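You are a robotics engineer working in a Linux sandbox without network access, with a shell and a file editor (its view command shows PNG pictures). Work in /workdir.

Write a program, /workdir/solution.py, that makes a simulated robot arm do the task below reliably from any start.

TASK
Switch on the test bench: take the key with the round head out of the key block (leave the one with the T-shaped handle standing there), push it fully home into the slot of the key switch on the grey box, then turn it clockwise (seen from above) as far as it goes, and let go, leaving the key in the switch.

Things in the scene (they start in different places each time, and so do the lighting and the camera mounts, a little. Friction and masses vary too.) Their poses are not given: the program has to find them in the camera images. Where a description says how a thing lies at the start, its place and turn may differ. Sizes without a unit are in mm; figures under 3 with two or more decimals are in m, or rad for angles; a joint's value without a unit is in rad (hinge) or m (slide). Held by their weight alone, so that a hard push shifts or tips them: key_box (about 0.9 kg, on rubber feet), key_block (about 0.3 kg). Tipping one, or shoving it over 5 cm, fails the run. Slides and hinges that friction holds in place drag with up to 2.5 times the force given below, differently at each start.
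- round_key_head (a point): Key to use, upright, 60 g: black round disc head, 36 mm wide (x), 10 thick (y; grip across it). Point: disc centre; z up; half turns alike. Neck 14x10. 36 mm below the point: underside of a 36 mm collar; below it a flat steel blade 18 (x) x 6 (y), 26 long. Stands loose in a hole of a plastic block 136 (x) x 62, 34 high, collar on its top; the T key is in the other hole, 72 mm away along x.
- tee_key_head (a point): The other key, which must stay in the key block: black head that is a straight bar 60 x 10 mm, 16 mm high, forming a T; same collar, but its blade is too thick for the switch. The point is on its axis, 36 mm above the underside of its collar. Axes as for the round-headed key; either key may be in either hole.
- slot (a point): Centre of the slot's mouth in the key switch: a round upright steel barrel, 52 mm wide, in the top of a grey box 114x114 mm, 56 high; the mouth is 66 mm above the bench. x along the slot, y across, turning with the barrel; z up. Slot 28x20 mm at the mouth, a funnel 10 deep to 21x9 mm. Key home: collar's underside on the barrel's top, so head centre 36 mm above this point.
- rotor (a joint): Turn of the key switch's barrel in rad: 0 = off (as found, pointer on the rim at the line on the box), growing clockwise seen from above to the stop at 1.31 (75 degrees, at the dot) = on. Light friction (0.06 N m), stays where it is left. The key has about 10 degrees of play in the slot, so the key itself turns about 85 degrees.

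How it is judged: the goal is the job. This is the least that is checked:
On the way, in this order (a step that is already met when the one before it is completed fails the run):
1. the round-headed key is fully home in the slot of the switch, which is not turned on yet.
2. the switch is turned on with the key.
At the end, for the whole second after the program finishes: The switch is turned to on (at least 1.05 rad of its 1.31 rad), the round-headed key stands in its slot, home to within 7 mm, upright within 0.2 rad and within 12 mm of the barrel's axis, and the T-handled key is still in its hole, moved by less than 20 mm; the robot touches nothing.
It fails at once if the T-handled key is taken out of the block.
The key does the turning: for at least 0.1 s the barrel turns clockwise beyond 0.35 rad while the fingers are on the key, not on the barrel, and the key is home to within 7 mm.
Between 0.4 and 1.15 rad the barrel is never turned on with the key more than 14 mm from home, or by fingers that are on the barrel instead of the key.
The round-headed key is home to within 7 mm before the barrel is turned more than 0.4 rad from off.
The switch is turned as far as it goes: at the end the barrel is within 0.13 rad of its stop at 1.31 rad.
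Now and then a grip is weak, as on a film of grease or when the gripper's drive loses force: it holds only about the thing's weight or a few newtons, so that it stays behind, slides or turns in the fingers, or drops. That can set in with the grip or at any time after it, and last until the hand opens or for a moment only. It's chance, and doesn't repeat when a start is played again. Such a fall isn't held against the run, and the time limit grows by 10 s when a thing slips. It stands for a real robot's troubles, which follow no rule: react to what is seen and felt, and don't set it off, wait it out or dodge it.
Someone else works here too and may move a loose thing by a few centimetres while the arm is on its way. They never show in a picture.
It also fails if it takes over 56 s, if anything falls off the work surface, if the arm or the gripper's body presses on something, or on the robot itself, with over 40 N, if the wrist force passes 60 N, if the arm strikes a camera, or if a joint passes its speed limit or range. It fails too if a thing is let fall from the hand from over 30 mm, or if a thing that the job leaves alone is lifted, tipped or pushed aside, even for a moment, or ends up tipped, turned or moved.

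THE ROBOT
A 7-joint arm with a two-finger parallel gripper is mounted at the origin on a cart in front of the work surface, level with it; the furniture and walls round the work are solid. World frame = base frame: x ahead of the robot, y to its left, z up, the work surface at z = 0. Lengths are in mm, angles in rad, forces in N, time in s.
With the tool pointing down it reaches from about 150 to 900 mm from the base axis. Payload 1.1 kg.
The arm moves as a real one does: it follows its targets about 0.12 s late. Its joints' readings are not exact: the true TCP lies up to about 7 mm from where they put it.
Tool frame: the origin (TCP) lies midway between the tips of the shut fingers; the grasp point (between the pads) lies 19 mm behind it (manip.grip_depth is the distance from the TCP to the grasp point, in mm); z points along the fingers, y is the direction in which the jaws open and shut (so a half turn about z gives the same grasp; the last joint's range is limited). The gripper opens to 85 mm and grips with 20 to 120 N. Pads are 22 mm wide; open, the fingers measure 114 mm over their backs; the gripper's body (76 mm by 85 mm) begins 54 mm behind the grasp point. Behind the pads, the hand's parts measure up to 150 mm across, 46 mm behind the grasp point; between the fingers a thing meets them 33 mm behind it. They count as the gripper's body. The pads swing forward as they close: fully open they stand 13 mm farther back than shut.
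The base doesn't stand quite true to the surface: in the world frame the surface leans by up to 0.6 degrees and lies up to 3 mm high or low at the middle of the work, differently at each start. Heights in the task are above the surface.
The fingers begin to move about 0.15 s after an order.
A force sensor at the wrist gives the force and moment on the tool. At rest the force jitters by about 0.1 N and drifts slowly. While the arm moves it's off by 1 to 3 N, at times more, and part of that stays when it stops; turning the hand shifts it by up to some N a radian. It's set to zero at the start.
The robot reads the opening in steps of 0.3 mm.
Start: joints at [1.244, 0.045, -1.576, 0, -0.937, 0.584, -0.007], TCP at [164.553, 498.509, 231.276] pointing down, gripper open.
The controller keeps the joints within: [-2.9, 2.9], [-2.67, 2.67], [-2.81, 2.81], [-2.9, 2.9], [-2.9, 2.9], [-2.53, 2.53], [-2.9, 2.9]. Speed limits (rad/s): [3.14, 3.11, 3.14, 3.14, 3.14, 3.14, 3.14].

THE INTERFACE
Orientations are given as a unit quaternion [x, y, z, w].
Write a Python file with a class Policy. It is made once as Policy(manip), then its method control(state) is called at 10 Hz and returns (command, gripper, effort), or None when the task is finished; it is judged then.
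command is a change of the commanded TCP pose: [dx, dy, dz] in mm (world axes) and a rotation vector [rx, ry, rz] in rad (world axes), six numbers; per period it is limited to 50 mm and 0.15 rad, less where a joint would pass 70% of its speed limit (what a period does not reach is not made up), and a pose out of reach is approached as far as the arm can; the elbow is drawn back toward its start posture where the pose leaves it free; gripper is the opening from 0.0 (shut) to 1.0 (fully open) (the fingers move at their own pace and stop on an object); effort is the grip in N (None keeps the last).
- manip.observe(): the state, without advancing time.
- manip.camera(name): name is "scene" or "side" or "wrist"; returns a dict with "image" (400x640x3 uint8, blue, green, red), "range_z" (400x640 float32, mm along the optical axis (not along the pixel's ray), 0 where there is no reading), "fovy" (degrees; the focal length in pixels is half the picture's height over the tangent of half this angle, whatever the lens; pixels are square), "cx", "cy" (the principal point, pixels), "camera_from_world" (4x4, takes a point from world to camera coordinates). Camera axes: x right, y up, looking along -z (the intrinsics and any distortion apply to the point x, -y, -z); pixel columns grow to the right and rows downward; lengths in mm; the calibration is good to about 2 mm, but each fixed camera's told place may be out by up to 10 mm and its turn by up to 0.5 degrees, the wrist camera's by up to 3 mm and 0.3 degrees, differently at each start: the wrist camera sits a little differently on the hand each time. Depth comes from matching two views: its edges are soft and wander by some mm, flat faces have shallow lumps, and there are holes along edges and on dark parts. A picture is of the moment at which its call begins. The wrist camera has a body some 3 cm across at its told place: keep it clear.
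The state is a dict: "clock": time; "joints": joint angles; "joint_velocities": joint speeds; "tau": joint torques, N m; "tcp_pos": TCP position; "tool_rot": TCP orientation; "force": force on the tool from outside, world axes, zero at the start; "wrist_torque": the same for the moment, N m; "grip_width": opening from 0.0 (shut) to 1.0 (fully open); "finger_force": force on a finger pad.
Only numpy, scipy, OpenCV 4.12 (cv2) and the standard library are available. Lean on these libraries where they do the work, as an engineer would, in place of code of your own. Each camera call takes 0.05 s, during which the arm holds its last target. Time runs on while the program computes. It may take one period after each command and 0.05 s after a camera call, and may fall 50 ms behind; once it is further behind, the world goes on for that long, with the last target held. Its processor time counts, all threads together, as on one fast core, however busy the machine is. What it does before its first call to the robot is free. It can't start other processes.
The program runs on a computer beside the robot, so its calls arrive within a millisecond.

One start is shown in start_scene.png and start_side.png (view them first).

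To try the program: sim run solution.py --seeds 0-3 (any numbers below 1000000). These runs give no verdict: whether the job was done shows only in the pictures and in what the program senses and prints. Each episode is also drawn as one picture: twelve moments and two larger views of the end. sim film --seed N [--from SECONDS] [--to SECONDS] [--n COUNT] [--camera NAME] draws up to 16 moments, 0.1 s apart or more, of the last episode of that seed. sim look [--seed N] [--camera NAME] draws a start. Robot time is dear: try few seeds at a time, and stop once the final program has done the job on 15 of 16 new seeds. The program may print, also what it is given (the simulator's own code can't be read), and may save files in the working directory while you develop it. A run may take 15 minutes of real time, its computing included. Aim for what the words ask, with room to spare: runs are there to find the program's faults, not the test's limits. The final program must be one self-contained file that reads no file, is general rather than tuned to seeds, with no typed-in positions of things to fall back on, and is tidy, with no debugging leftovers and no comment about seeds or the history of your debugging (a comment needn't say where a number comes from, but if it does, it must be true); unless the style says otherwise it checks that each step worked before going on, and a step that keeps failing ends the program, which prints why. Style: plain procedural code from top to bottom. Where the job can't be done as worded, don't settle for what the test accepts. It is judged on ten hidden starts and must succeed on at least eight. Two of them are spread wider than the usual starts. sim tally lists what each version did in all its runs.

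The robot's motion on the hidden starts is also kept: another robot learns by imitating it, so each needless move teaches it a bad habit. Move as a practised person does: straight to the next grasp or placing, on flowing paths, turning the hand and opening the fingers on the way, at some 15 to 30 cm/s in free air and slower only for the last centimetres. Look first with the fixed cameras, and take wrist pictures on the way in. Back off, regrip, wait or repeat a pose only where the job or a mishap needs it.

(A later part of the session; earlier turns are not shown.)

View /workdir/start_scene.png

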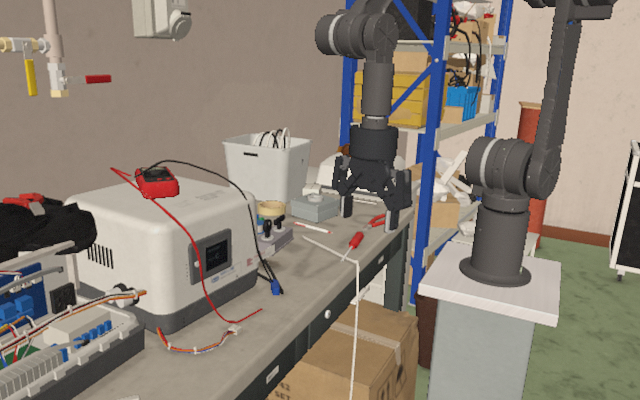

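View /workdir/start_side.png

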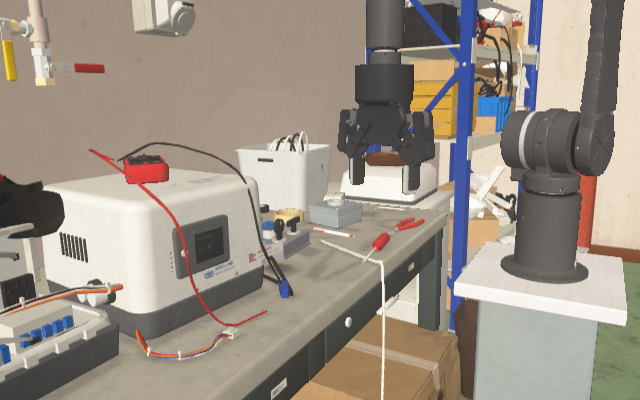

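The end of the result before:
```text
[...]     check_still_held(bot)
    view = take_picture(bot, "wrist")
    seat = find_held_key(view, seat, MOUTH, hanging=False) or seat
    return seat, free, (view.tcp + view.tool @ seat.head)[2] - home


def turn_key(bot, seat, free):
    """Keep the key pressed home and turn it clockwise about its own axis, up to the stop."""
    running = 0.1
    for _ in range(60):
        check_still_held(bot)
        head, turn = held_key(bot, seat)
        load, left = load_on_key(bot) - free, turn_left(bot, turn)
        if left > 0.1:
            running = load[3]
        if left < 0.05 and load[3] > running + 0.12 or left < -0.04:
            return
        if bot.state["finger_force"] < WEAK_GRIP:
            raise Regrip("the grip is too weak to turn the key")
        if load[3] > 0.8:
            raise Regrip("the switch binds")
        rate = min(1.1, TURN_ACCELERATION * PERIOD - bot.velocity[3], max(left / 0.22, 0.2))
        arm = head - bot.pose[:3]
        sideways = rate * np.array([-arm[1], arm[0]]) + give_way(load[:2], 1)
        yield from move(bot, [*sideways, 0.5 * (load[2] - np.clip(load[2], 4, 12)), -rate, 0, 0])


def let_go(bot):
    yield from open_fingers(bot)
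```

```bash
cd /workdir; for t in 13055863 14926426; do echo $t; grep -B1 'grip_for_fallen' logs/$t.txt | grep -v '^--' | cut -c1-120| head -14; done; sim film --seed 41 --from 5.5 --to 11.5 --n 12 --camera wrist; sim film --seed 44 --from 4 --to 30 --n 16 --camera wrist
```

View /workdir/pics/part_6_41.png

View /workdir/pics/part_7_44.png

```text
13055863
      find_fallen_key: head=[501.23 -56.04  10.03] turn=[-0.05 -0.08  1.81] share=0.98
      grip_for_fallen_key: None
      find_fallen_key: head=[501.54 -55.22  10.04] turn=[-0.04 -0.01  1.81] share=0.99
      grip_for_fallen_key: None
      find_fallen_key: head=[500.9  -54.31  10.26] turn=[-0.04 -0.    1.81] share=0.97
      grip_for_fallen_key: None
14926426
      find_fallen_key: head=[343.3  104.99   6.41] turn=[-2.28 -0.09  1.81] share=0.95
      grip_for_fallen_key: None
      find_fallen_key: head=[343.58 104.83   5.86] turn=[-2.31  0.02  1.83] share=0.95
      grip_for_fallen_key: None
      find_fallen_key: head=[341.84 104.56   5.61] turn=[-2.26  0.01  1.83] share=0.97
      grip_for_fallen_key: None
      find_fallen_key: head=[344.83 106.97   5.93] turn=[-2.3  -0.03  1.83] share=0.98
      grip_for_fallen_key: head=[ 6.    0.   -3.04] turn=[-2.14 -0.19 -1.86] by_rim=1.0
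      find_fallen_key: head=[338.76 107.18   3.72] turn=[-2.28 -0.01  1.83] share=1.0
      grip_for_fallen_key: None
      find_fallen_key: head=[339.17 106.99   3.82] turn=[-2.29 -0.02  1.83] share=1.0
      grip_for_fallen_key: head=[ 6.    0.   -2.75] turn=[-2.14 -0.19 -1.86] by_rim=1.0
      find_fallen_key: head=[ 418.84 -311.61   98.51] turn=[0.41 0.05 0.03] share=0.9
      grip_for_fallen_key: head=[ -0.56   0.   -18.7 ] turn=[ 3.14  0.   -3.14] by_rim=0.0
picture: /workdir/pics/part_6_41.png
picture: /workdir/pics/part_7_44.png
```

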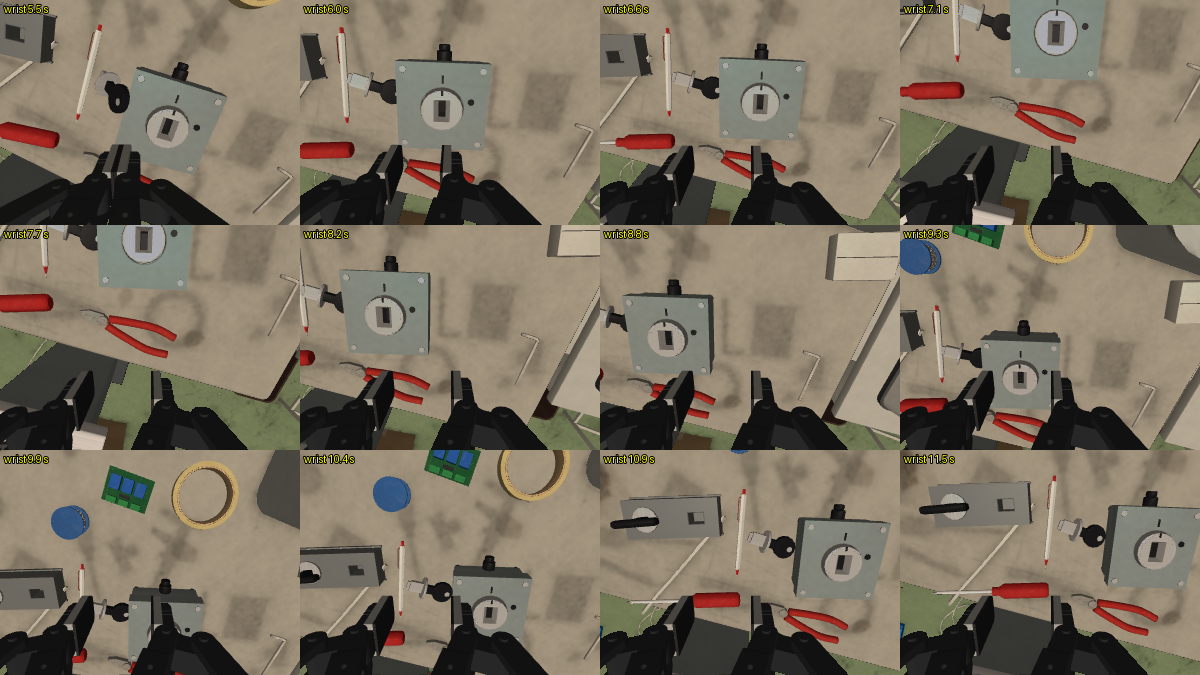

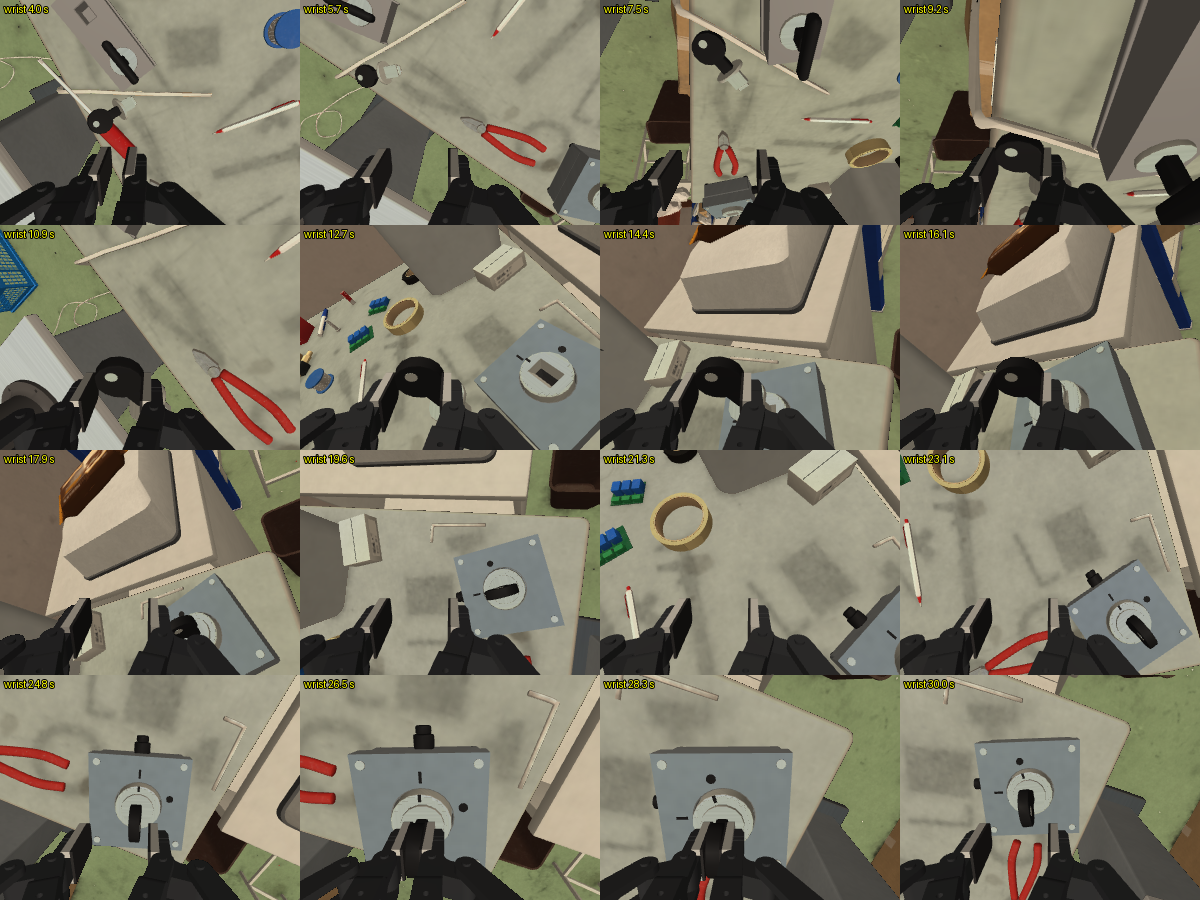

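```bash
cd /workdir && ls && cat solution.py
```

```bash
cd /workdir && sim tally | tail -40
```

```text
d
dev.py
devtail.py
dump.py
e
ex.py
go.sh
hk_drop.py
hk_flip.py
hk_jam.py
hk_stop.py
lg.sh
logs
old
pics
plot.py
solution.py
start_scene.png
start_side.png
t1.py
t2.py
t3.py
u.py
v.py
"""Take the round-headed key from its block, push it into the key switch and turn it on.

The fixed cameras give the rough places of keys and box. The wrist camera tracks the key, the
slot and the key's seat in the fingers on the way in. Insertion and turn go by feel.

Lengths are in mm and angles in rad. A hand pose is [x, y, z, yaw, pitch, roll], with pitch and
roll zero when the tool points down. A key's pose is its `head` centre and its rotation `turn`;
its `seat` is the same in the tool frame. The steps are generators that yield one command a period.
"""
from itertools import product
from types import SimpleNamespace

import cv2
import numpy as np
from scipy import ndimage
from scipy.optimize import least_squares
from scipy.spatial import KDTree
from scipy.spatial.distance import cdist
from scipy.spatial.transform import Rotation

# The things
BLOCK_TOP = 34.0
BOX_TOP, BOX_HALF = 56.0, 57.0
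MOUTH, BARREL_RADIUS = 66.0, 26.0
MARK_RADIUS, POINTER_RADIUS = 38.0, 22.5    # line and dot on the box; pointer on the barrel
STOP = 1.31
LOST_MOTION = 0.25                          # the hand turns this much further than the barrel
HEAD_RADIUS, HEAD_THICKNESS = 18.0, 10.0
COLLAR, BLADE = 36.0, 26.0                  # head centre to collar's underside; blade below that
RING = np.array([[np.cos(angle), np.sin(angle)] for angle in np.arange(12) * np.pi / 6])
KEY_CORE = np.array([*([x, 0, z] for x, z in 14 * RING),                # points just inside the key
                     *([x, y, 2 - COLLAR] for x, y in 14 * RING),
                     *([x, 0, z] for x in (-4, 4) for z in (0, -24, -44, -50, -56))])
LYING_FLAT, ON_EDGE, STANDING = (                                       # how it comes to rest
    Rotation.from_euler("ZYX", [[yaw, pitch, roll] for yaw in np.arange(24) * np.pi / 12])
    for pitch, roll in ((0, 1.82), (np.pi / 2, 0), (0, 0)))
HEAD_HALO = np.array([[x, 0, z] for x, z in 28 * RING if z > -20])      # points just outside its head

# The robot
PERIOD = 0.1
FULL_OPENING = 85.0
PAD_HALF_WIDTH, PAD_REAR = 11.0, -51.8      # tool x of the pads' edge; tool z of their rear, open
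SENSOR_LEVER = 0.21                         # m, from the force sensor down to the held key
REACH, WRIST_REACH = 780.0, (200.0, 850.0)
WRIST_LENGTH, WRIST_RANGE = 380.0, 2.75     # from TCP to forearm; usable turn of the last joint
# The hand as spheres (tool x, y, z, radius); a finger's y is measured from the face of its pad
FINGER = np.array([[-8, 3.5, -4.5, 3.5], [0, 3.5, -4.5, 3.5], [8, 3.5, -4.5, 3.5], [0, 10, -7, 5],
                   [-7, 4, -12, 5], [7, 4, -12, 5], [0, 6, -23, 11], [0, 6, -40, 12]])
BODY = np.array([[0, -50, -62, 24], [0, 50, -62, 24], [0, 0, -80, 28],
                 [84, 21, -143, 20], [50, 10, -143, 25], *([0, 0, -z, 48] for z in range(120, 420, 50))])

# The way of working
SPEED, ACCELERATION = 290.0, 750.0
TURN_RATES, TURN_ACCELERATION = np.array([1.3, 0.8, 0.8]), 4.0
OPENING, RIM_OPENING = 42.0, 54.0
GRIP_FORCE, WEAK_GRIP = 50.0, 12.0
TRIES = 7


class Failure(Exception):
    """The job cannot be done."""


class Regrip(Exception):
    """The key has to be gripped afresh before the job can go on."""


# ---------------------------------------------------------------- geometry

def heading(yaw):
    return np.array([np.cos(yaw), np.sin(yaw)])


def wrap(angle, period=2 * np.pi):
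    return (angle + period / 2) % period - period / 2


def upright(yaw):
    return Rotation.from_euler("z", yaw)


def yaw_of(turn):
    x, y, _ = turn.apply([1, 0, 0])
    return np.arctan2(y, x)


def tilt_of(turn):
    return np.arccos(min(1, abs(turn.apply([0, 0, 1])[2])))


def hand_turn(pose):
    return Rotation.from_euler("ZYX", pose[..., 3:] + [0, 0, np.pi])


def hand_pose_for(seat, head, turn):
    """The hand pose in which a key with this seat has this pose."""
    hand = turn * seat.turn.inv()
    return np.r_[head - hand.apply(seat.head), wrap(hand.as_euler("ZYX") - [0, 0, np.pi])]


def thin(points, count):
    return points[::len(points) // count + 1]


def solid_distance(*excess):
    """Signed distance to a box or cylinder, from how far points lie beyond each of its extents."""
    excess = np.array(excess)
    return np.linalg.norm(np.maximum(excess, 0), axis=0) + np.minimum(excess.max(axis=0), 0)


def key_distance(points, head, turn):
    """Signed distance of points to the round-headed key in this pose."""
    x, y, z = ((points - head) @ turn.as_matrix()).T
    disc = solid_distance(np.hypot(x, z) - HEAD_RADIUS, abs(y) - HEAD_THICKNESS / 2)
    neck = solid_distance(abs(x) - 7, abs(y) - 5, abs(z + 20) - 14)
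    collar = solid_distance(np.hypot(x, y) - 18, abs(z + COLLAR - 2) - 2)
    blade = solid_distance(abs(x) - 9, abs(y) - 3, abs(z + COLLAR + BLADE / 2) - BLADE / 2)
    return np.min([disc, neck, collar, blade], axis=0)


def fit_key(points, head, turn, shifts, swings):
    """The key pose that best fits the points, moving along `shifts` and turning about `swings` only.

    Its `share` is the part of the points that lie on it.
    """
    def moved(change):
        swing = Rotation.from_rotvec(change[len(shifts):] @ swings / 25)
        return head + change[:len(shifts)] @ shifts, swing * turn

    fit = least_squares(lambda change: key_distance(points, *moved(change)), np.zeros(len(shifts) + len(swings)),
                        loss="cauchy", max_nfev=25, ftol=1e-3)
    head, turn = moved(fit.x)
    return SimpleNamespace(head=head, turn=turn, share=np.mean(abs(fit.fun) < 2))


def clusters(xy, cell):
    """Index arrays of the groups of points that hang together seen from above, largest first."""
    if len(xy) == 0:
        return []
    cells = tuple(((xy - xy.min(axis=0)) / cell).astype(int).T)
    grid = np.zeros([index.max() + 1 for index in cells], bool)
    grid[cells] = True
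    labels = ndimage.label(grid, np.ones((3, 3)))[0][cells]
    return sorted((group[0] for group in ndimage.value_indices(labels).values()), key=len, reverse=True)


# ---------------------------------------------------------------- pictures

def grow(mask, pixels):
    return cv2.dilate(mask.astype(np.uint8), np.ones((2 * pixels + 1,) * 2, np.uint8)) > 0


def fit_bench(points):
    """The bench's plane as z = a x + b y + c."""
    plane = np.zeros(3)
    design = np.c_[points[:, :2], np.ones(len(points))]
    for band in (20, 6, 3):
        near = abs(points[:, 2] - design @ plane) < band
        if near.sum() > 200:
            plane = np.linalg.lstsq(design[near], points[near, 2], rcond=None)[0]
    return plane


def take_picture(bot, name):
    """A picture with each pixel's point in the world and tool frames and its height above the bench.

    `valid` marks pixels with a reading that are not the hand; `solid` leaves out depth edges too.
    """
    state = bot.manip.observe()
    shot = bot.manip.camera(name)
    depth = shot["range_z"]
    focal = depth.shape[0] / 2 / np.tan(np.radians(shot["fovy"]) / 2)
    right = np.float32((np.arange(depth.shape[1]) - shot["cx"]) / focal)
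    up = np.float32((shot["cy"] - np.arange(depth.shape[0])[:, None]) / focal)
    tcp, tool = np.array(state["tcp_pos"]), Rotation.from_quat(state["tool_rot"]).as_matrix()
    camera = np.linalg.inv(shot["camera_from_world"])
    if name == "wrist":
        camera[:3, 3] += tool @ bot.camera_shift
    points = cv2.transform(cv2.merge([right * depth, up * depth, -depth]), camera[:3])
    in_tool = cv2.transform(points, np.c_[tool.T, -tool.T @ tcp])

    valid = (depth > 0) & (depth < 2500)
    smooth = valid & (cv2.dilate(depth, None) - cv2.erode(np.where(valid, depth, np.float32(1e5)), None) < 0.04 * depth)
    x, y, z = cv2.split(in_tool)
    fingers = (z < 2) & (abs(x) < PAD_HALF_WIDTH + 3) & (abs(y) > state["grip_width"] * FULL_OPENING / 2 - 2)
    hand = grow(valid & (abs(y) < 80) & np.where(z < -42, abs(x) < 45, fingers), 2)
    solid = smooth & ~hand
    bench = fit_bench(points[::5, ::5][solid[::5, ::5]])
    height = points @ np.float32([-bench[0], -bench[1], 1]) - np.float32(bench[2])
    blue, green, red = cv2.split(shot["image"])
    grey = cv2.max(cv2.max(blue, green), red)
    bench_grey = grey[::5, ::5][(solid & (abs(height) < 5))[::5, ::5]]
    black = grey < (0.5 * np.median(bench_grey) if len(bench_grey) else 0)
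    return SimpleNamespace(grey=grey, black=black, depth=depth, points=points,
                           in_tool=in_tool, height=height, bench=bench, valid=valid & ~hand, solid=solid,
                           hand=smooth & hand, tcp=tcp, tool=tool, camera=camera, focal=focal,
                           centre=(shot["cx"], shot["cy"]))


def above_bench(view, xy, height):
    return np.array([*xy, view.bench @ [*xy, 1] + height])


def pixels_of(view, points):
    """Rows and columns at which world points appear, their depths, and which are in the frame."""
    x, y, z = np.moveaxis((points - view.camera[:3, 3]) @ view.camera[:3, :3], -1, 0)
    rows = np.rint(view.centre[1] + view.focal * y / z).astype(int)
    columns = np.rint(view.centre[0] - view.focal * x / z).astype(int)
    pixels = rows.clip(0, view.depth.shape[0] - 1), columns.clip(0, view.depth.shape[1] - 1)
    return pixels, -z, (pixels[0] == rows) & (pixels[1] == columns)


def camera_shift(view):
    """How far the wrist camera sits from its told place, judged by where it sees the open pads."""
    x, y, z = view.in_tool[view.hand].T
    inner = FULL_OPENING / 2
    edge = (abs(z + 30) < 10) & (x > 5) & (abs(abs(y) - inner - 3.5) < 5)
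    face = (abs(z + 30) < 10) & (abs(x) < 5) & (abs(y + inner) < 6)
    if min(edge.sum(), face.sum()) < 30:
        return np.zeros(3)
    shift_x, shift_y = PAD_HALF_WIDTH - np.percentile(x[edge], 70), -inner - np.median(y[face])
    rear = (abs(x + shift_x - 8) < 1.5) & (abs(abs(y + shift_y) - inner - 3) < 2) & (abs(z - PAD_REAR) < 8)
    return np.array([shift_x, shift_y, PAD_REAR - np.median(z[rear]) if rear.sum() > 30 else 0])


# ---------------------------------------------------------------- the overview

def tall_things(view):
    """Points of things that the hand must keep clear of, without the robot itself."""
    points = view.points[::3, ::3][(view.solid & (view.height > 130) & (view.height < 350))[::3, ::3]]
    arm = view.tcp[:2]
    along = np.clip(points[:, :2] @ arm / (arm @ arm), 0, 1)
    from_arm = np.linalg.norm(points[:, :2] - along[:, None] * arm, axis=1)
    points = points[(from_arm > 130) & (np.linalg.norm(points[:, :2], axis=1) < REACH + 200)]
    return np.unique(np.rint(points / 10), axis=0) * 10


def work_area(views, obstacles):
    """A tree of 10 mm cells covering the bench within reach, away from tall things."""
    level = thin(np.vstack([view.points[view.solid & (abs(view.height) < 5)] for view in views]), 10000)[:, :2]
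    cells = np.mgrid[-REACH:REACH:10, -REACH:REACH:10].reshape(2, -1).T
    cells = cells[np.linalg.norm(cells, axis=1) < REACH]
    near_bench = KDTree(level[clusters(level, 25)[0]]).query(cells, distance_upper_bound=150)[0] < 150
    near_tall = KDTree(obstacles[:, :2]).query(cells, distance_upper_bound=55)[0] < 55
    return KDTree(cells[near_bench & ~near_tall])


def distinct(found, spacing, taken=()):
    """The places of (weight, place) pairs, heaviest first, without near repeats."""
    places = list(taken)
    for _, place in sorted(found, key=lambda item: -item[0]):
        if all(np.linalg.norm(place - other) > spacing for other in places):
            places.append(place)
    return places[len(taken):]


def rough_places(views, area):
    """Likely places of the keys and of the box in the fixed cameras' pictures, likeliest first."""
    keys, boxes = [], []
    for view in views:
        raised = view.solid & (view.height > 15) & (view.height < 95)
        raised[raised] = area.query(view.points[raised][:, :2], distance_upper_bound=10)[0] < 10
        xy, height, black = view.points[raised][:, :2], view.height[raised], view.black[raised]
        lids = xy[~black & (abs(height - BOX_TOP - 3) < 13)]
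        for group in clusters(lids, 8):
            centre, sides, _ = cv2.minAreaRect(lids[group])
            if len(group) > 100 and min(sides) > 50 and max(sides) < 200:
                boxes.append((len(group), np.array(centre)))
        heads, bodies = xy[black & (height > BLOCK_TOP + 10)], xy[~black & (height < BLOCK_TOP + 6)]
        for group in clusters(heads, 25):
            centre = np.median(heads[group], axis=0)
            if len(group) > 8 and np.sum(np.linalg.norm(bodies - centre, axis=1) < 60) > max(60, len(group)):
                keys.append((len(group), centre))
    boxes = distinct(boxes, 95)
    return distinct(keys, 95, boxes[:1]), boxes


def hidden_places(views, area):
    """Middles of the patches of the work area that tall things hide from both cameras, largest first."""
    cells = area.data
    for view in views:
        pixels, depth, framed = pixels_of(view, np.c_[cells, np.full(len(cells), BLOCK_TOP + COLLAR)])
        cells = cells[framed & (view.depth[pixels] < depth - 30)]
    return [cells[group].mean(axis=0) for group in clusters(cells, 10.5) if len(group) > 40]


# ---------------------------------------------------------------- close views

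def find_standing_key(view, support):
    """The round-headed key standing with its collar at the given height, or None.

    Its head is some 16 mm taller than the T handle, which tells the two apart.
    """
    top = support + COLLAR + HEAD_RADIUS
    chosen = view.solid & (view.height > support - 3) & (view.height < top + 30)
    points, height = view.points[chosen], view.height[chosen]
    crowns = points[abs(height - top + 1) < 7, :2]
    for group in clusters(crowns, 4)[:6]:
        centre, sides, angle = cv2.minAreaRect(crowns[group])
        if len(group) < 25 or not 18 < max(sides) < 42 or min(sides) > 16:
            continue
        on_key = (np.linalg.norm(points[:, :2] - centre, axis=1) < 24) & (height > support + 2.5)
        turn = upright(np.radians(angle if sides[0] > sides[1] else angle + 90))
        key = fit_key(thin(points[on_key], 500), above_bench(view, centre, support + COLLAR), turn,
                      np.eye(3), np.eye(3)[2:])
        around = height[abs(np.linalg.norm(points[:, :2] - key.head[:2], axis=1) - 23) < 3]
        if key.share > 0.75 and np.sum(around < support + 3) > max(30, 0.7 * len(around)):
            key.support = support
            return key
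    return None


def agreement(view, head, turns, tolerance):
    """How well the picture bears out a key turned in each of these ways about this head.

    Each ray through the key's core counts for it if it ends on the key's surface and is black only
    on the head, and against it if it passes through. Black round the head, and parts that would
    be inside the bench, count against it too. The best result is 1.
< truncated lines 343-658 >
...t.pose + gap * min(1, distance / (across + 1e-9)) for distance in (0, 40, 80, 120)]
    margin = min(10 + misalignment(bot, goal) / 2, 30)
    floor = max(goal[2] + hover * waiting, *(lowest_clear(pose, OPENING, bot.obstacles, margin) for pose in ahead))

    direction = gap[:3] * [1, 1, 0.3]
    turning_time = max(abs(gap[3:]) / TURN_RATES) + 1e-9
    pace = np.clip(across / turning_time, SPEED / 2, SPEED) if across > 11 else SPEED
    speed = min(pace, braking_speed(np.linalg.norm(gap[:3]), ACCELERATION, end_speed))
    velocity = direction * speed / (np.linalg.norm(direction) + 1e-9)
    velocity[:2] *= min(1, braking_speed(across, ACCELERATION) / (np.linalg.norm(velocity[:2]) + 1e-9))
    spare = bot.pose[2] - floor
    if floor > goal[2] + 1 or spare < -2:
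        velocity[2] = max(velocity[2], -np.sign(spare) * min(braking_speed(spare, ACCELERATION), 0.7 * SPEED))

    time_left = max(0.6 * across / SPEED, PERIOD)
    rates = np.sign(gap[3:]) * [min(limit, abs(angle) / time_left, braking_speed(angle, TURN_ACCELERATION))
                                for angle, limit in zip(gap[3:], TURN_RATES)]
    return np.r_[velocity, rates]


def rise_first(velocity, share):
    """The velocity with all but its vertical part cut down to a share between 0 and 1."""
    share = np.clip(share, 0, 1)
    return velocity * [share, share, 1, share, share, share]


def grip_width(bot):
    return bot.state["grip_width"] * FULL_OPENING


def held_key(bot, seat):
    """Head and turn of the held key in the commanded pose."""
    hand = hand_turn(bot.pose)
    return bot.pose[:3] + hand.apply(seat.head), hand * seat.turn


def load_on_key(bot):
    """Force on the key and moment about the vertical.

    With the hand upright, the sideways force is taken from the tilting moment, which drifts less.
    """
    force, moment = bot.state["force"], bot.state["wrist_torque"]
    if abs(bot.pose[4:]).max() < 0.1:
        force = [-moment[1] / SENSOR_LEVER, moment[0] / SENSOR_LEVER, force[2]]
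    return np.r_[force, moment[2]]


def give_way(force, gain):
    """Sideways velocity that yields to the part of a force beyond 2 N."""
    size = np.linalg.norm(force)
    return force * min(gain * max(size - 2, 0), 15) / (size + 1e-9)


def lower_key(bot, bottom):
    """Lower the key, yielding sideways, until it bears on something or the TCP is just past `bottom`.

    Returns the load as it read before the key touched.
    """
    free = load_on_key(bot)
    for step in range(80):
        if step <= 2 and bot.pose[2] > bottom + 15:
            free = load_on_key(bot)
        load = load_on_key(bot) - free
        if load[2] > 4 or bot.pose[2] < bottom - 4 or grip_width(bot) < HEAD_THICKNESS / 2:
            break
        speed = np.clip((bot.pose[2] - bottom) / 0.12, 10, 30)
        yield from move(bot, [*give_way(load[:2], 2), -speed, 0, 0, 0])
    overshoot = bot.state["tcp_pos"][2] - bot.pose[2] - 2
    if overshoot > 1:
        yield from move(bot, [0, 0, overshoot / PERIOD, 0, 0, 0])
    return free


def rise(bot, distance):
    top = bot.pose[2] + distance
    while bot.pose[2] < top - 0.5:
        yield from ease(bot, [0, 0, min(200, braking_speed(top - bot.pose[2], ACCELERATION)), 0, 0, 0])


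def open_fingers(bot):
    width = grip_width(bot)
    bot.opening = RIM_OPENING if width > 25 else OPENING
    for _ in range(10):
        yield from move(bot, np.zeros(6))
        if grip_width(bot) > min(width + 4, bot.opening - 2):
            return
    raise Failure("the fingers do not open")


# ---------------------------------------------------------------- the steps

def look_around(bot):
    """List where to look for key and box, and check the wrist camera's mounting against the fingers.

    What the fixed cameras do not show is looked for where they cannot see, then all over the bench.
    """
    views = [take_picture(bot, name) for name in ("scene", "side")]
    bot.obstacles = np.vstack([tall_things(view) for view in views])
    area = work_area(views, bot.obstacles)
    keys, boxes = rough_places(views, area)
    strips = [strip.mean(axis=0) for strip in np.array_split(area.data[np.argsort(area.data[:, 1])], 4)]
    strips.sort(key=lambda place: np.linalg.norm(place - area.data.mean(axis=0)))
    hidden = hidden_places(views, area)[:1]
    bot.key_places, bot.box_places = keys + hidden + strips, boxes + strips
    bot.camera_shift = camera_shift(take_picture(bot, "wrist"))


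def plan_grip(bot, view, known):
    """The key as this picture shows it, with the `seat` to grip it in and the hand's `goal`, or None."""
    key = find_key(bot, view, known)
    if key is None:
        return None
    unmoved = known and known.support == key.support and np.linalg.norm(key.head - known.head) < 4
    if key.support:
        if unmoved:
            key.turn *= upright(wrap(yaw_of(known.turn) - yaw_of(key.turn), np.pi) / 2)
        key.seat, key.goal = grip_for_standing_key(bot, key)
    else:
        key.seat = known.seat if unmoved else grip_for_fallen_key(bot, view, key)
        if key.seat is None:
            print(f"At {bot.state['clock']:.1f} s the key lies where the hand has no room.")
            return None
        key.goal = choose_pose(bot, [hand_pose_for(key.seat, key.head, key.turn)])[0]
    key.seen_close = np.linalg.norm(view.tcp[:2] - key.head[:2]) < 60
    return key


def reach_for_key(bot):
    """Bring the open fingers round the key's head, following it with the wrist camera."""
    bot.opening = OPENING
    key, misses, next_look = None, 0, 0 if bot.handled else 3
    for step in range(200):
        if step >= next_look and not (key and key.seen_close and bot.pose[2] < key.goal[2] + 15):
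            seen = plan_grip(bot, take_picture(bot, "wrist"), key)
            misses = 0 if seen else misses + 1
            key = seen or (key if key and misses < (8 if key.support else 4) else None)
            next_look = step + (2 if key and np.linalg.norm((key.goal - bot.pose)[:2]) < 130 else 3)

        if key is None:
            place = next_place(bot, bot.key_places, bot.pose, "no round-headed key that can be gripped is in sight")
            velocity = swoop_velocity(bot, np.r_[place, 200, bot.pose[3], 0, 0])
            clear_height = 130
        else:
            if key.seen_close and misalignment(bot, key.goal) < 1.5 and abs(bot.pose[2] - key.goal[2]) < 0.7:
                return key
            yield from true_up(bot, key.goal)
            bot.opening = RIM_OPENING if key.seat.by_rim else OPENING
            hover = 58 if key.support else 95
            opened = grip_width(bot) > bot.opening - 12 or bot.pose[2] < key.goal[2] + 15
            velocity = swoop_velocity(bot, key.goal, hover, key.seen_close and opened)
            clear_height = key.goal[2] + hover - 10 if misalignment(bot, key.goal) > 11 else -np.inf
        yield from ease(bot, rise_first(velocity, 1 + (bot.pose[2] - clear_height) / 15))
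    raise Failure("the hand cannot get at the key")


def expect_key_near(bot, centre):
    """Note the places from which to look for the key here, the part that the hand hides first."""
    bot.key_places = [centre, *(centre - 130 * heading(bot.pose[3] + quarter * np.pi / 2) for quarter in range(4))]


def close_fingers(bot, key):
    bot.opening, bot.handled = 0.0, True
    expect_key_near(bot, key.head[:2])
    for _ in range(8):
        yield from move(bot, np.zeros(6))
        if bot.state["finger_force"] > 1 and abs(grip_width(bot) - gripped_width(key.seat)) < 4:
            return
    raise Regrip(f"the fingers closed to {grip_width(bot):.0f} mm, not on the key's head")


def check_still_held(bot):
    if grip_width(bot) < HEAD_THICKNESS / 2:
        expect_key_near(bot, np.array(bot.state["tcp_pos"][:2]))
        raise Regrip("the key slipped out of the fingers")


def blade_tip(seat):
    return seat.head + seat.turn.apply([0, 0, -COLLAR - BLADE])


def slot_goal(bot, seat):
    """The hand pose with the blade just over the slot or, until that is seen, a pose to look from."""
    if bot.switch is None:
        place = next_place(bot, bot.box_places, held_key(bot, seat)[0], "the key switch is nowhere in sight")
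        head, yaw = np.r_[place, 190], np.arctan2(place[1], place[0])
    else:
        head, yaw = bot.switch.mouth + [0, 0, COLLAR + BLADE + 3], bot.switch.yaw
    poses = [hand_pose_for(seat, head, upright(yaw + half)) for half in (0, np.pi)]
    return choose_pose(bot, poses, -STOP - LOST_MOTION if fit_to_turn(seat) else 0)[0]


def carry_to_slot(bot, seat):
    """Draw the key out and bring its blade just over the slot, watching both key and box."""
    start, lifting, seen_close, waited = bot.pose.copy(), True, False, 0
    for step in range(150):
        lifted, away = bot.pose[2] - start[2], np.linalg.norm((bot.pose - start)[:2])
        check_still_held(bot)
        if bot.state["finger_force"] < WEAK_GRIP and misalignment(bot, start) < 2:
            yield from lower_key(bot, start[2] + 3)
            raise Regrip("the grip is too weak to carry the key")
        if step % 2 == 0 and step >= 4:
            view = take_picture(bot, "wrist")
            held = find_held_key(view, seat, BLOCK_TOP if away < 60 else MOUTH, hanging=True)
            if held and (lifting or np.linalg.norm(blade_tip(held) - blade_tip(seat)) > 1.5):
                seat = held
            switch = find_switch(view, bot.switch)
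            if switch:
                bot.switch, seen_close = switch, np.linalg.norm(view.tcp[:2] - switch.mouth[:2]) < 60

        goal = slot_goal(bot, seat)
        if bot.switch is None:
            velocity = swoop_velocity(bot, goal)
        else:
            waited = waited + 1 if misalignment(bot, goal) < 3 else 0
            ready = seen_close or waited > 6
            if ready and not lifting and bot.pose[2] < goal[2] + 3 and misalignment(bot, goal) < 4:
                yield from move(bot, (np.r_[goal[:2], bot.pose[2] - 3, goal[3:]] - bot.pose) / PERIOD)
                return seat
            yield from true_up(bot, goal)
            velocity = swoop_velocity(bot, goal, 25, ready, end_speed=30)
        lifting = lifting and lifted < 95 and bot.pose[2] < goal[2] + 25
        if lifting:
            velocity = rise_first(velocity, (lifted - 35) / 55)
            velocity[2] = min(100 if lifted < 20 else 200, braking_speed(105 - lifted, ACCELERATION))
        yield from ease(bot, velocity)
    raise Failure("the hand cannot bring the key to the slot")


def fit_to_turn(seat):
    """Whether the key sits square and deep enough in the fingers to be turned."""
    return not seat.by_rim and tilt_of(seat.turn) < 0.25 and seat.head[2] < -6


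def push_home(bot, seat):
    """Push the key down the slot. Returns its seat, the load reading at no load, and how far it is from home."""
    home = bot.switch.mouth[2] + COLLAR
    expect_key_near(bot, bot.switch.mouth[:2])
    free = yield from lower_key(bot, bot.pose[2] + home - held_key(bot, seat)[0][2])
    check_still_held(bot)
    view = take_picture(bot, "wrist")
    seat = find_held_key(view, seat, MOUTH, hanging=False) or seat
    return seat, free, (view.tcp + view.tool @ seat.head)[2] - home


def turn_key(bot, seat, free):
    """Keep the key pressed home and turn it clockwise about its own axis, up to the stop."""
    running = 0.1
    for _ in range(60):
        check_still_held(bot)
        head, turn = held_key(bot, seat)
        load, left = load_on_key(bot) - free, turn_left(bot, turn)
        if left > 0.1:
            running = load[3]
        if left < 0.05 and load[3] > running + 0.12 or left < -0.04:
            return
        if bot.state["finger_force"] < WEAK_GRIP:
            raise Regrip("the grip is too weak to turn the key")
        if load[3] > 0.8:
            raise Regrip("the switch binds")
        rate = min(1.1, TURN_ACCELERATION * PERIOD - bot.velocity[3], max(left / 0.22, 0.2))
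        arm = head - bot.pose[:3]
        sideways = rate * np.array([-arm[1], arm[0]]) + give_way(load[:2], 1)
        yield from move(bot, [*sideways, 0.5 * (load[2] - np.clip(load[2], 4, 12)), -rate, 0, 0])


def let_go(bot):
    yield from open_fingers(bot)
    yield from rise(bot, 65)


def check_switched_on(bot):
    """Check that the key stands home in the switch and that the pointer is at the dot."""
    view = take_picture(bot, "wrist")
    bot.switch = find_switch(view, bot.switch) or bot.switch
    key = find_standing_key(view, MOUTH)
    if key is None or key.head[2] > bot.switch.mouth[2] + COLLAR + 3:
        raise Regrip("the key does not stand home in the switch")
    turned = pointer_angle(view, bot.switch)
    if turned is None:
        turned = STOP + LOST_MOTION - turn_left(bot, key.turn) - 0.1
    if turned < STOP - 0.08:
        raise Regrip(f"the switch is turned only {turned:.2f} rad")


def job(bot):
    look_around(bot)
    for _ in range(TRIES):
        try:
            key = yield from reach_for_key(bot)
            yield from close_fingers(bot, key)
            seat = key.seat
            if key.support != MOUTH:
                seat = yield from carry_to_slot(bot, seat)
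            seat, free, proud = yield from push_home(bot, seat)
            for _ in range(2):
                if proud > 3:
                    print(f"At {bot.state['clock']:.1f} s the key sticks {proud:.0f} mm short of home.")
                    seat = yield from carry_to_slot(bot, seat)
                    seat, free, proud = yield from push_home(bot, seat)
            if proud > 3:
                raise Failure("the key will not go home")
            if not fit_to_turn(seat):
                yield from let_go(bot)
                raise Regrip("the key is home, but not held so that it can be turned")
            yield from turn_key(bot, seat, free)
            yield from let_go(bot)
            check_switched_on(bot)
            print("The switch is on.")
            return
        except Regrip as reason:
            print(f"At {bot.state['clock']:.1f} s {reason}.")
            if bot.opening == 0 and grip_width(bot) > HEAD_THICKNESS / 2:
                yield from open_fingers(bot)
    raise Failure(f"the job is not done after {TRIES} grips")


class Policy:
    def __init__(self, manip):
        state = manip.observe()
        pose = np.r_[state["tcp_pos"], yaw_of(Rotation.from_quat(state["tool_rot"])), 0, 0]
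        self.bot = SimpleNamespace(manip=manip, state=state, pose=pose, velocity=np.zeros(6),
                                   opening=FULL_OPENING, camera_shift=np.zeros(3),
                                   switch=None, handled=False, drifted=False)
        self.steps = None

    def control(self, state):
        try:
            if self.steps is None:
                self.steps = job(self.bot)
                return next(self.steps)
            return self.steps.send(state)
        except StopIteration:
            return None
        except Failure as reason:
            print(f"Stopped: {reason}.")
            return None
```

```text
version 1, dump.py: 8 runs, on seeds 0-7; peak wrist force 0 N, highest fall 0 mm, largest shift of a thing to be left alone 0 mm
version 2, ex.py: 4 runs, on seeds 0-3; peak wrist force 1 N, highest fall 0 mm, largest shift of a thing to be left alone 0 mm
version 3, dev.py: 2 runs, on seeds 0-1; peak wrist force 14 N, highest fall 0 mm, largest shift of a thing to be left alone 0 mm
version 4, dev.py: 10 runs, on seeds 2-11; peak wrist force 24 N, highest fall 0 mm, largest shift of a thing to be left alone 1 mm
version 5, dev.py: 6 runs, on seeds 12-17; peak wrist force 42 N, highest fall 111 mm, largest shift of a thing to be left alone 23 mm
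version 6, dev.py: 4 runs, on seeds 14-17; peak wrist force 24 N, highest fall 109 mm, largest shift of a thing to be left alone 52 mm
version 7, dev.py: 4 runs, on seeds 16-19; peak wrist force 27 N, highest fall 112 mm, largest shift of a thing to be left alone 72 mm
version 8, dev.py: 8 runs, on seeds 20-27; peak wrist force 22 N, highest fall 0 mm, largest shift of a thing to be left alone 0 mm
version 9, dev.py: 2 runs, on seeds 28-29; peak wrist force 24 N, highest fall 0 mm, largest shift of a thing to be left alone 0 mm
version 10, dev.py: 3 runs, on seeds 30-32; peak wrist force 44 N, highest fall 0 mm, largest shift of a thing to be left alone 0 mm
version 11, dev.py: 8 runs, on seeds 100-107; peak wrist force 23 N, highest fall 0 mm, largest shift of a thing to be left alone 0 mm
version 12, dev.py: 5 runs, on seeds 40-44; peak wrist force 25 N, highest fall 608 mm, largest shift of a thing to be left alone 833 mm
The program as it stands hasn't run.
```

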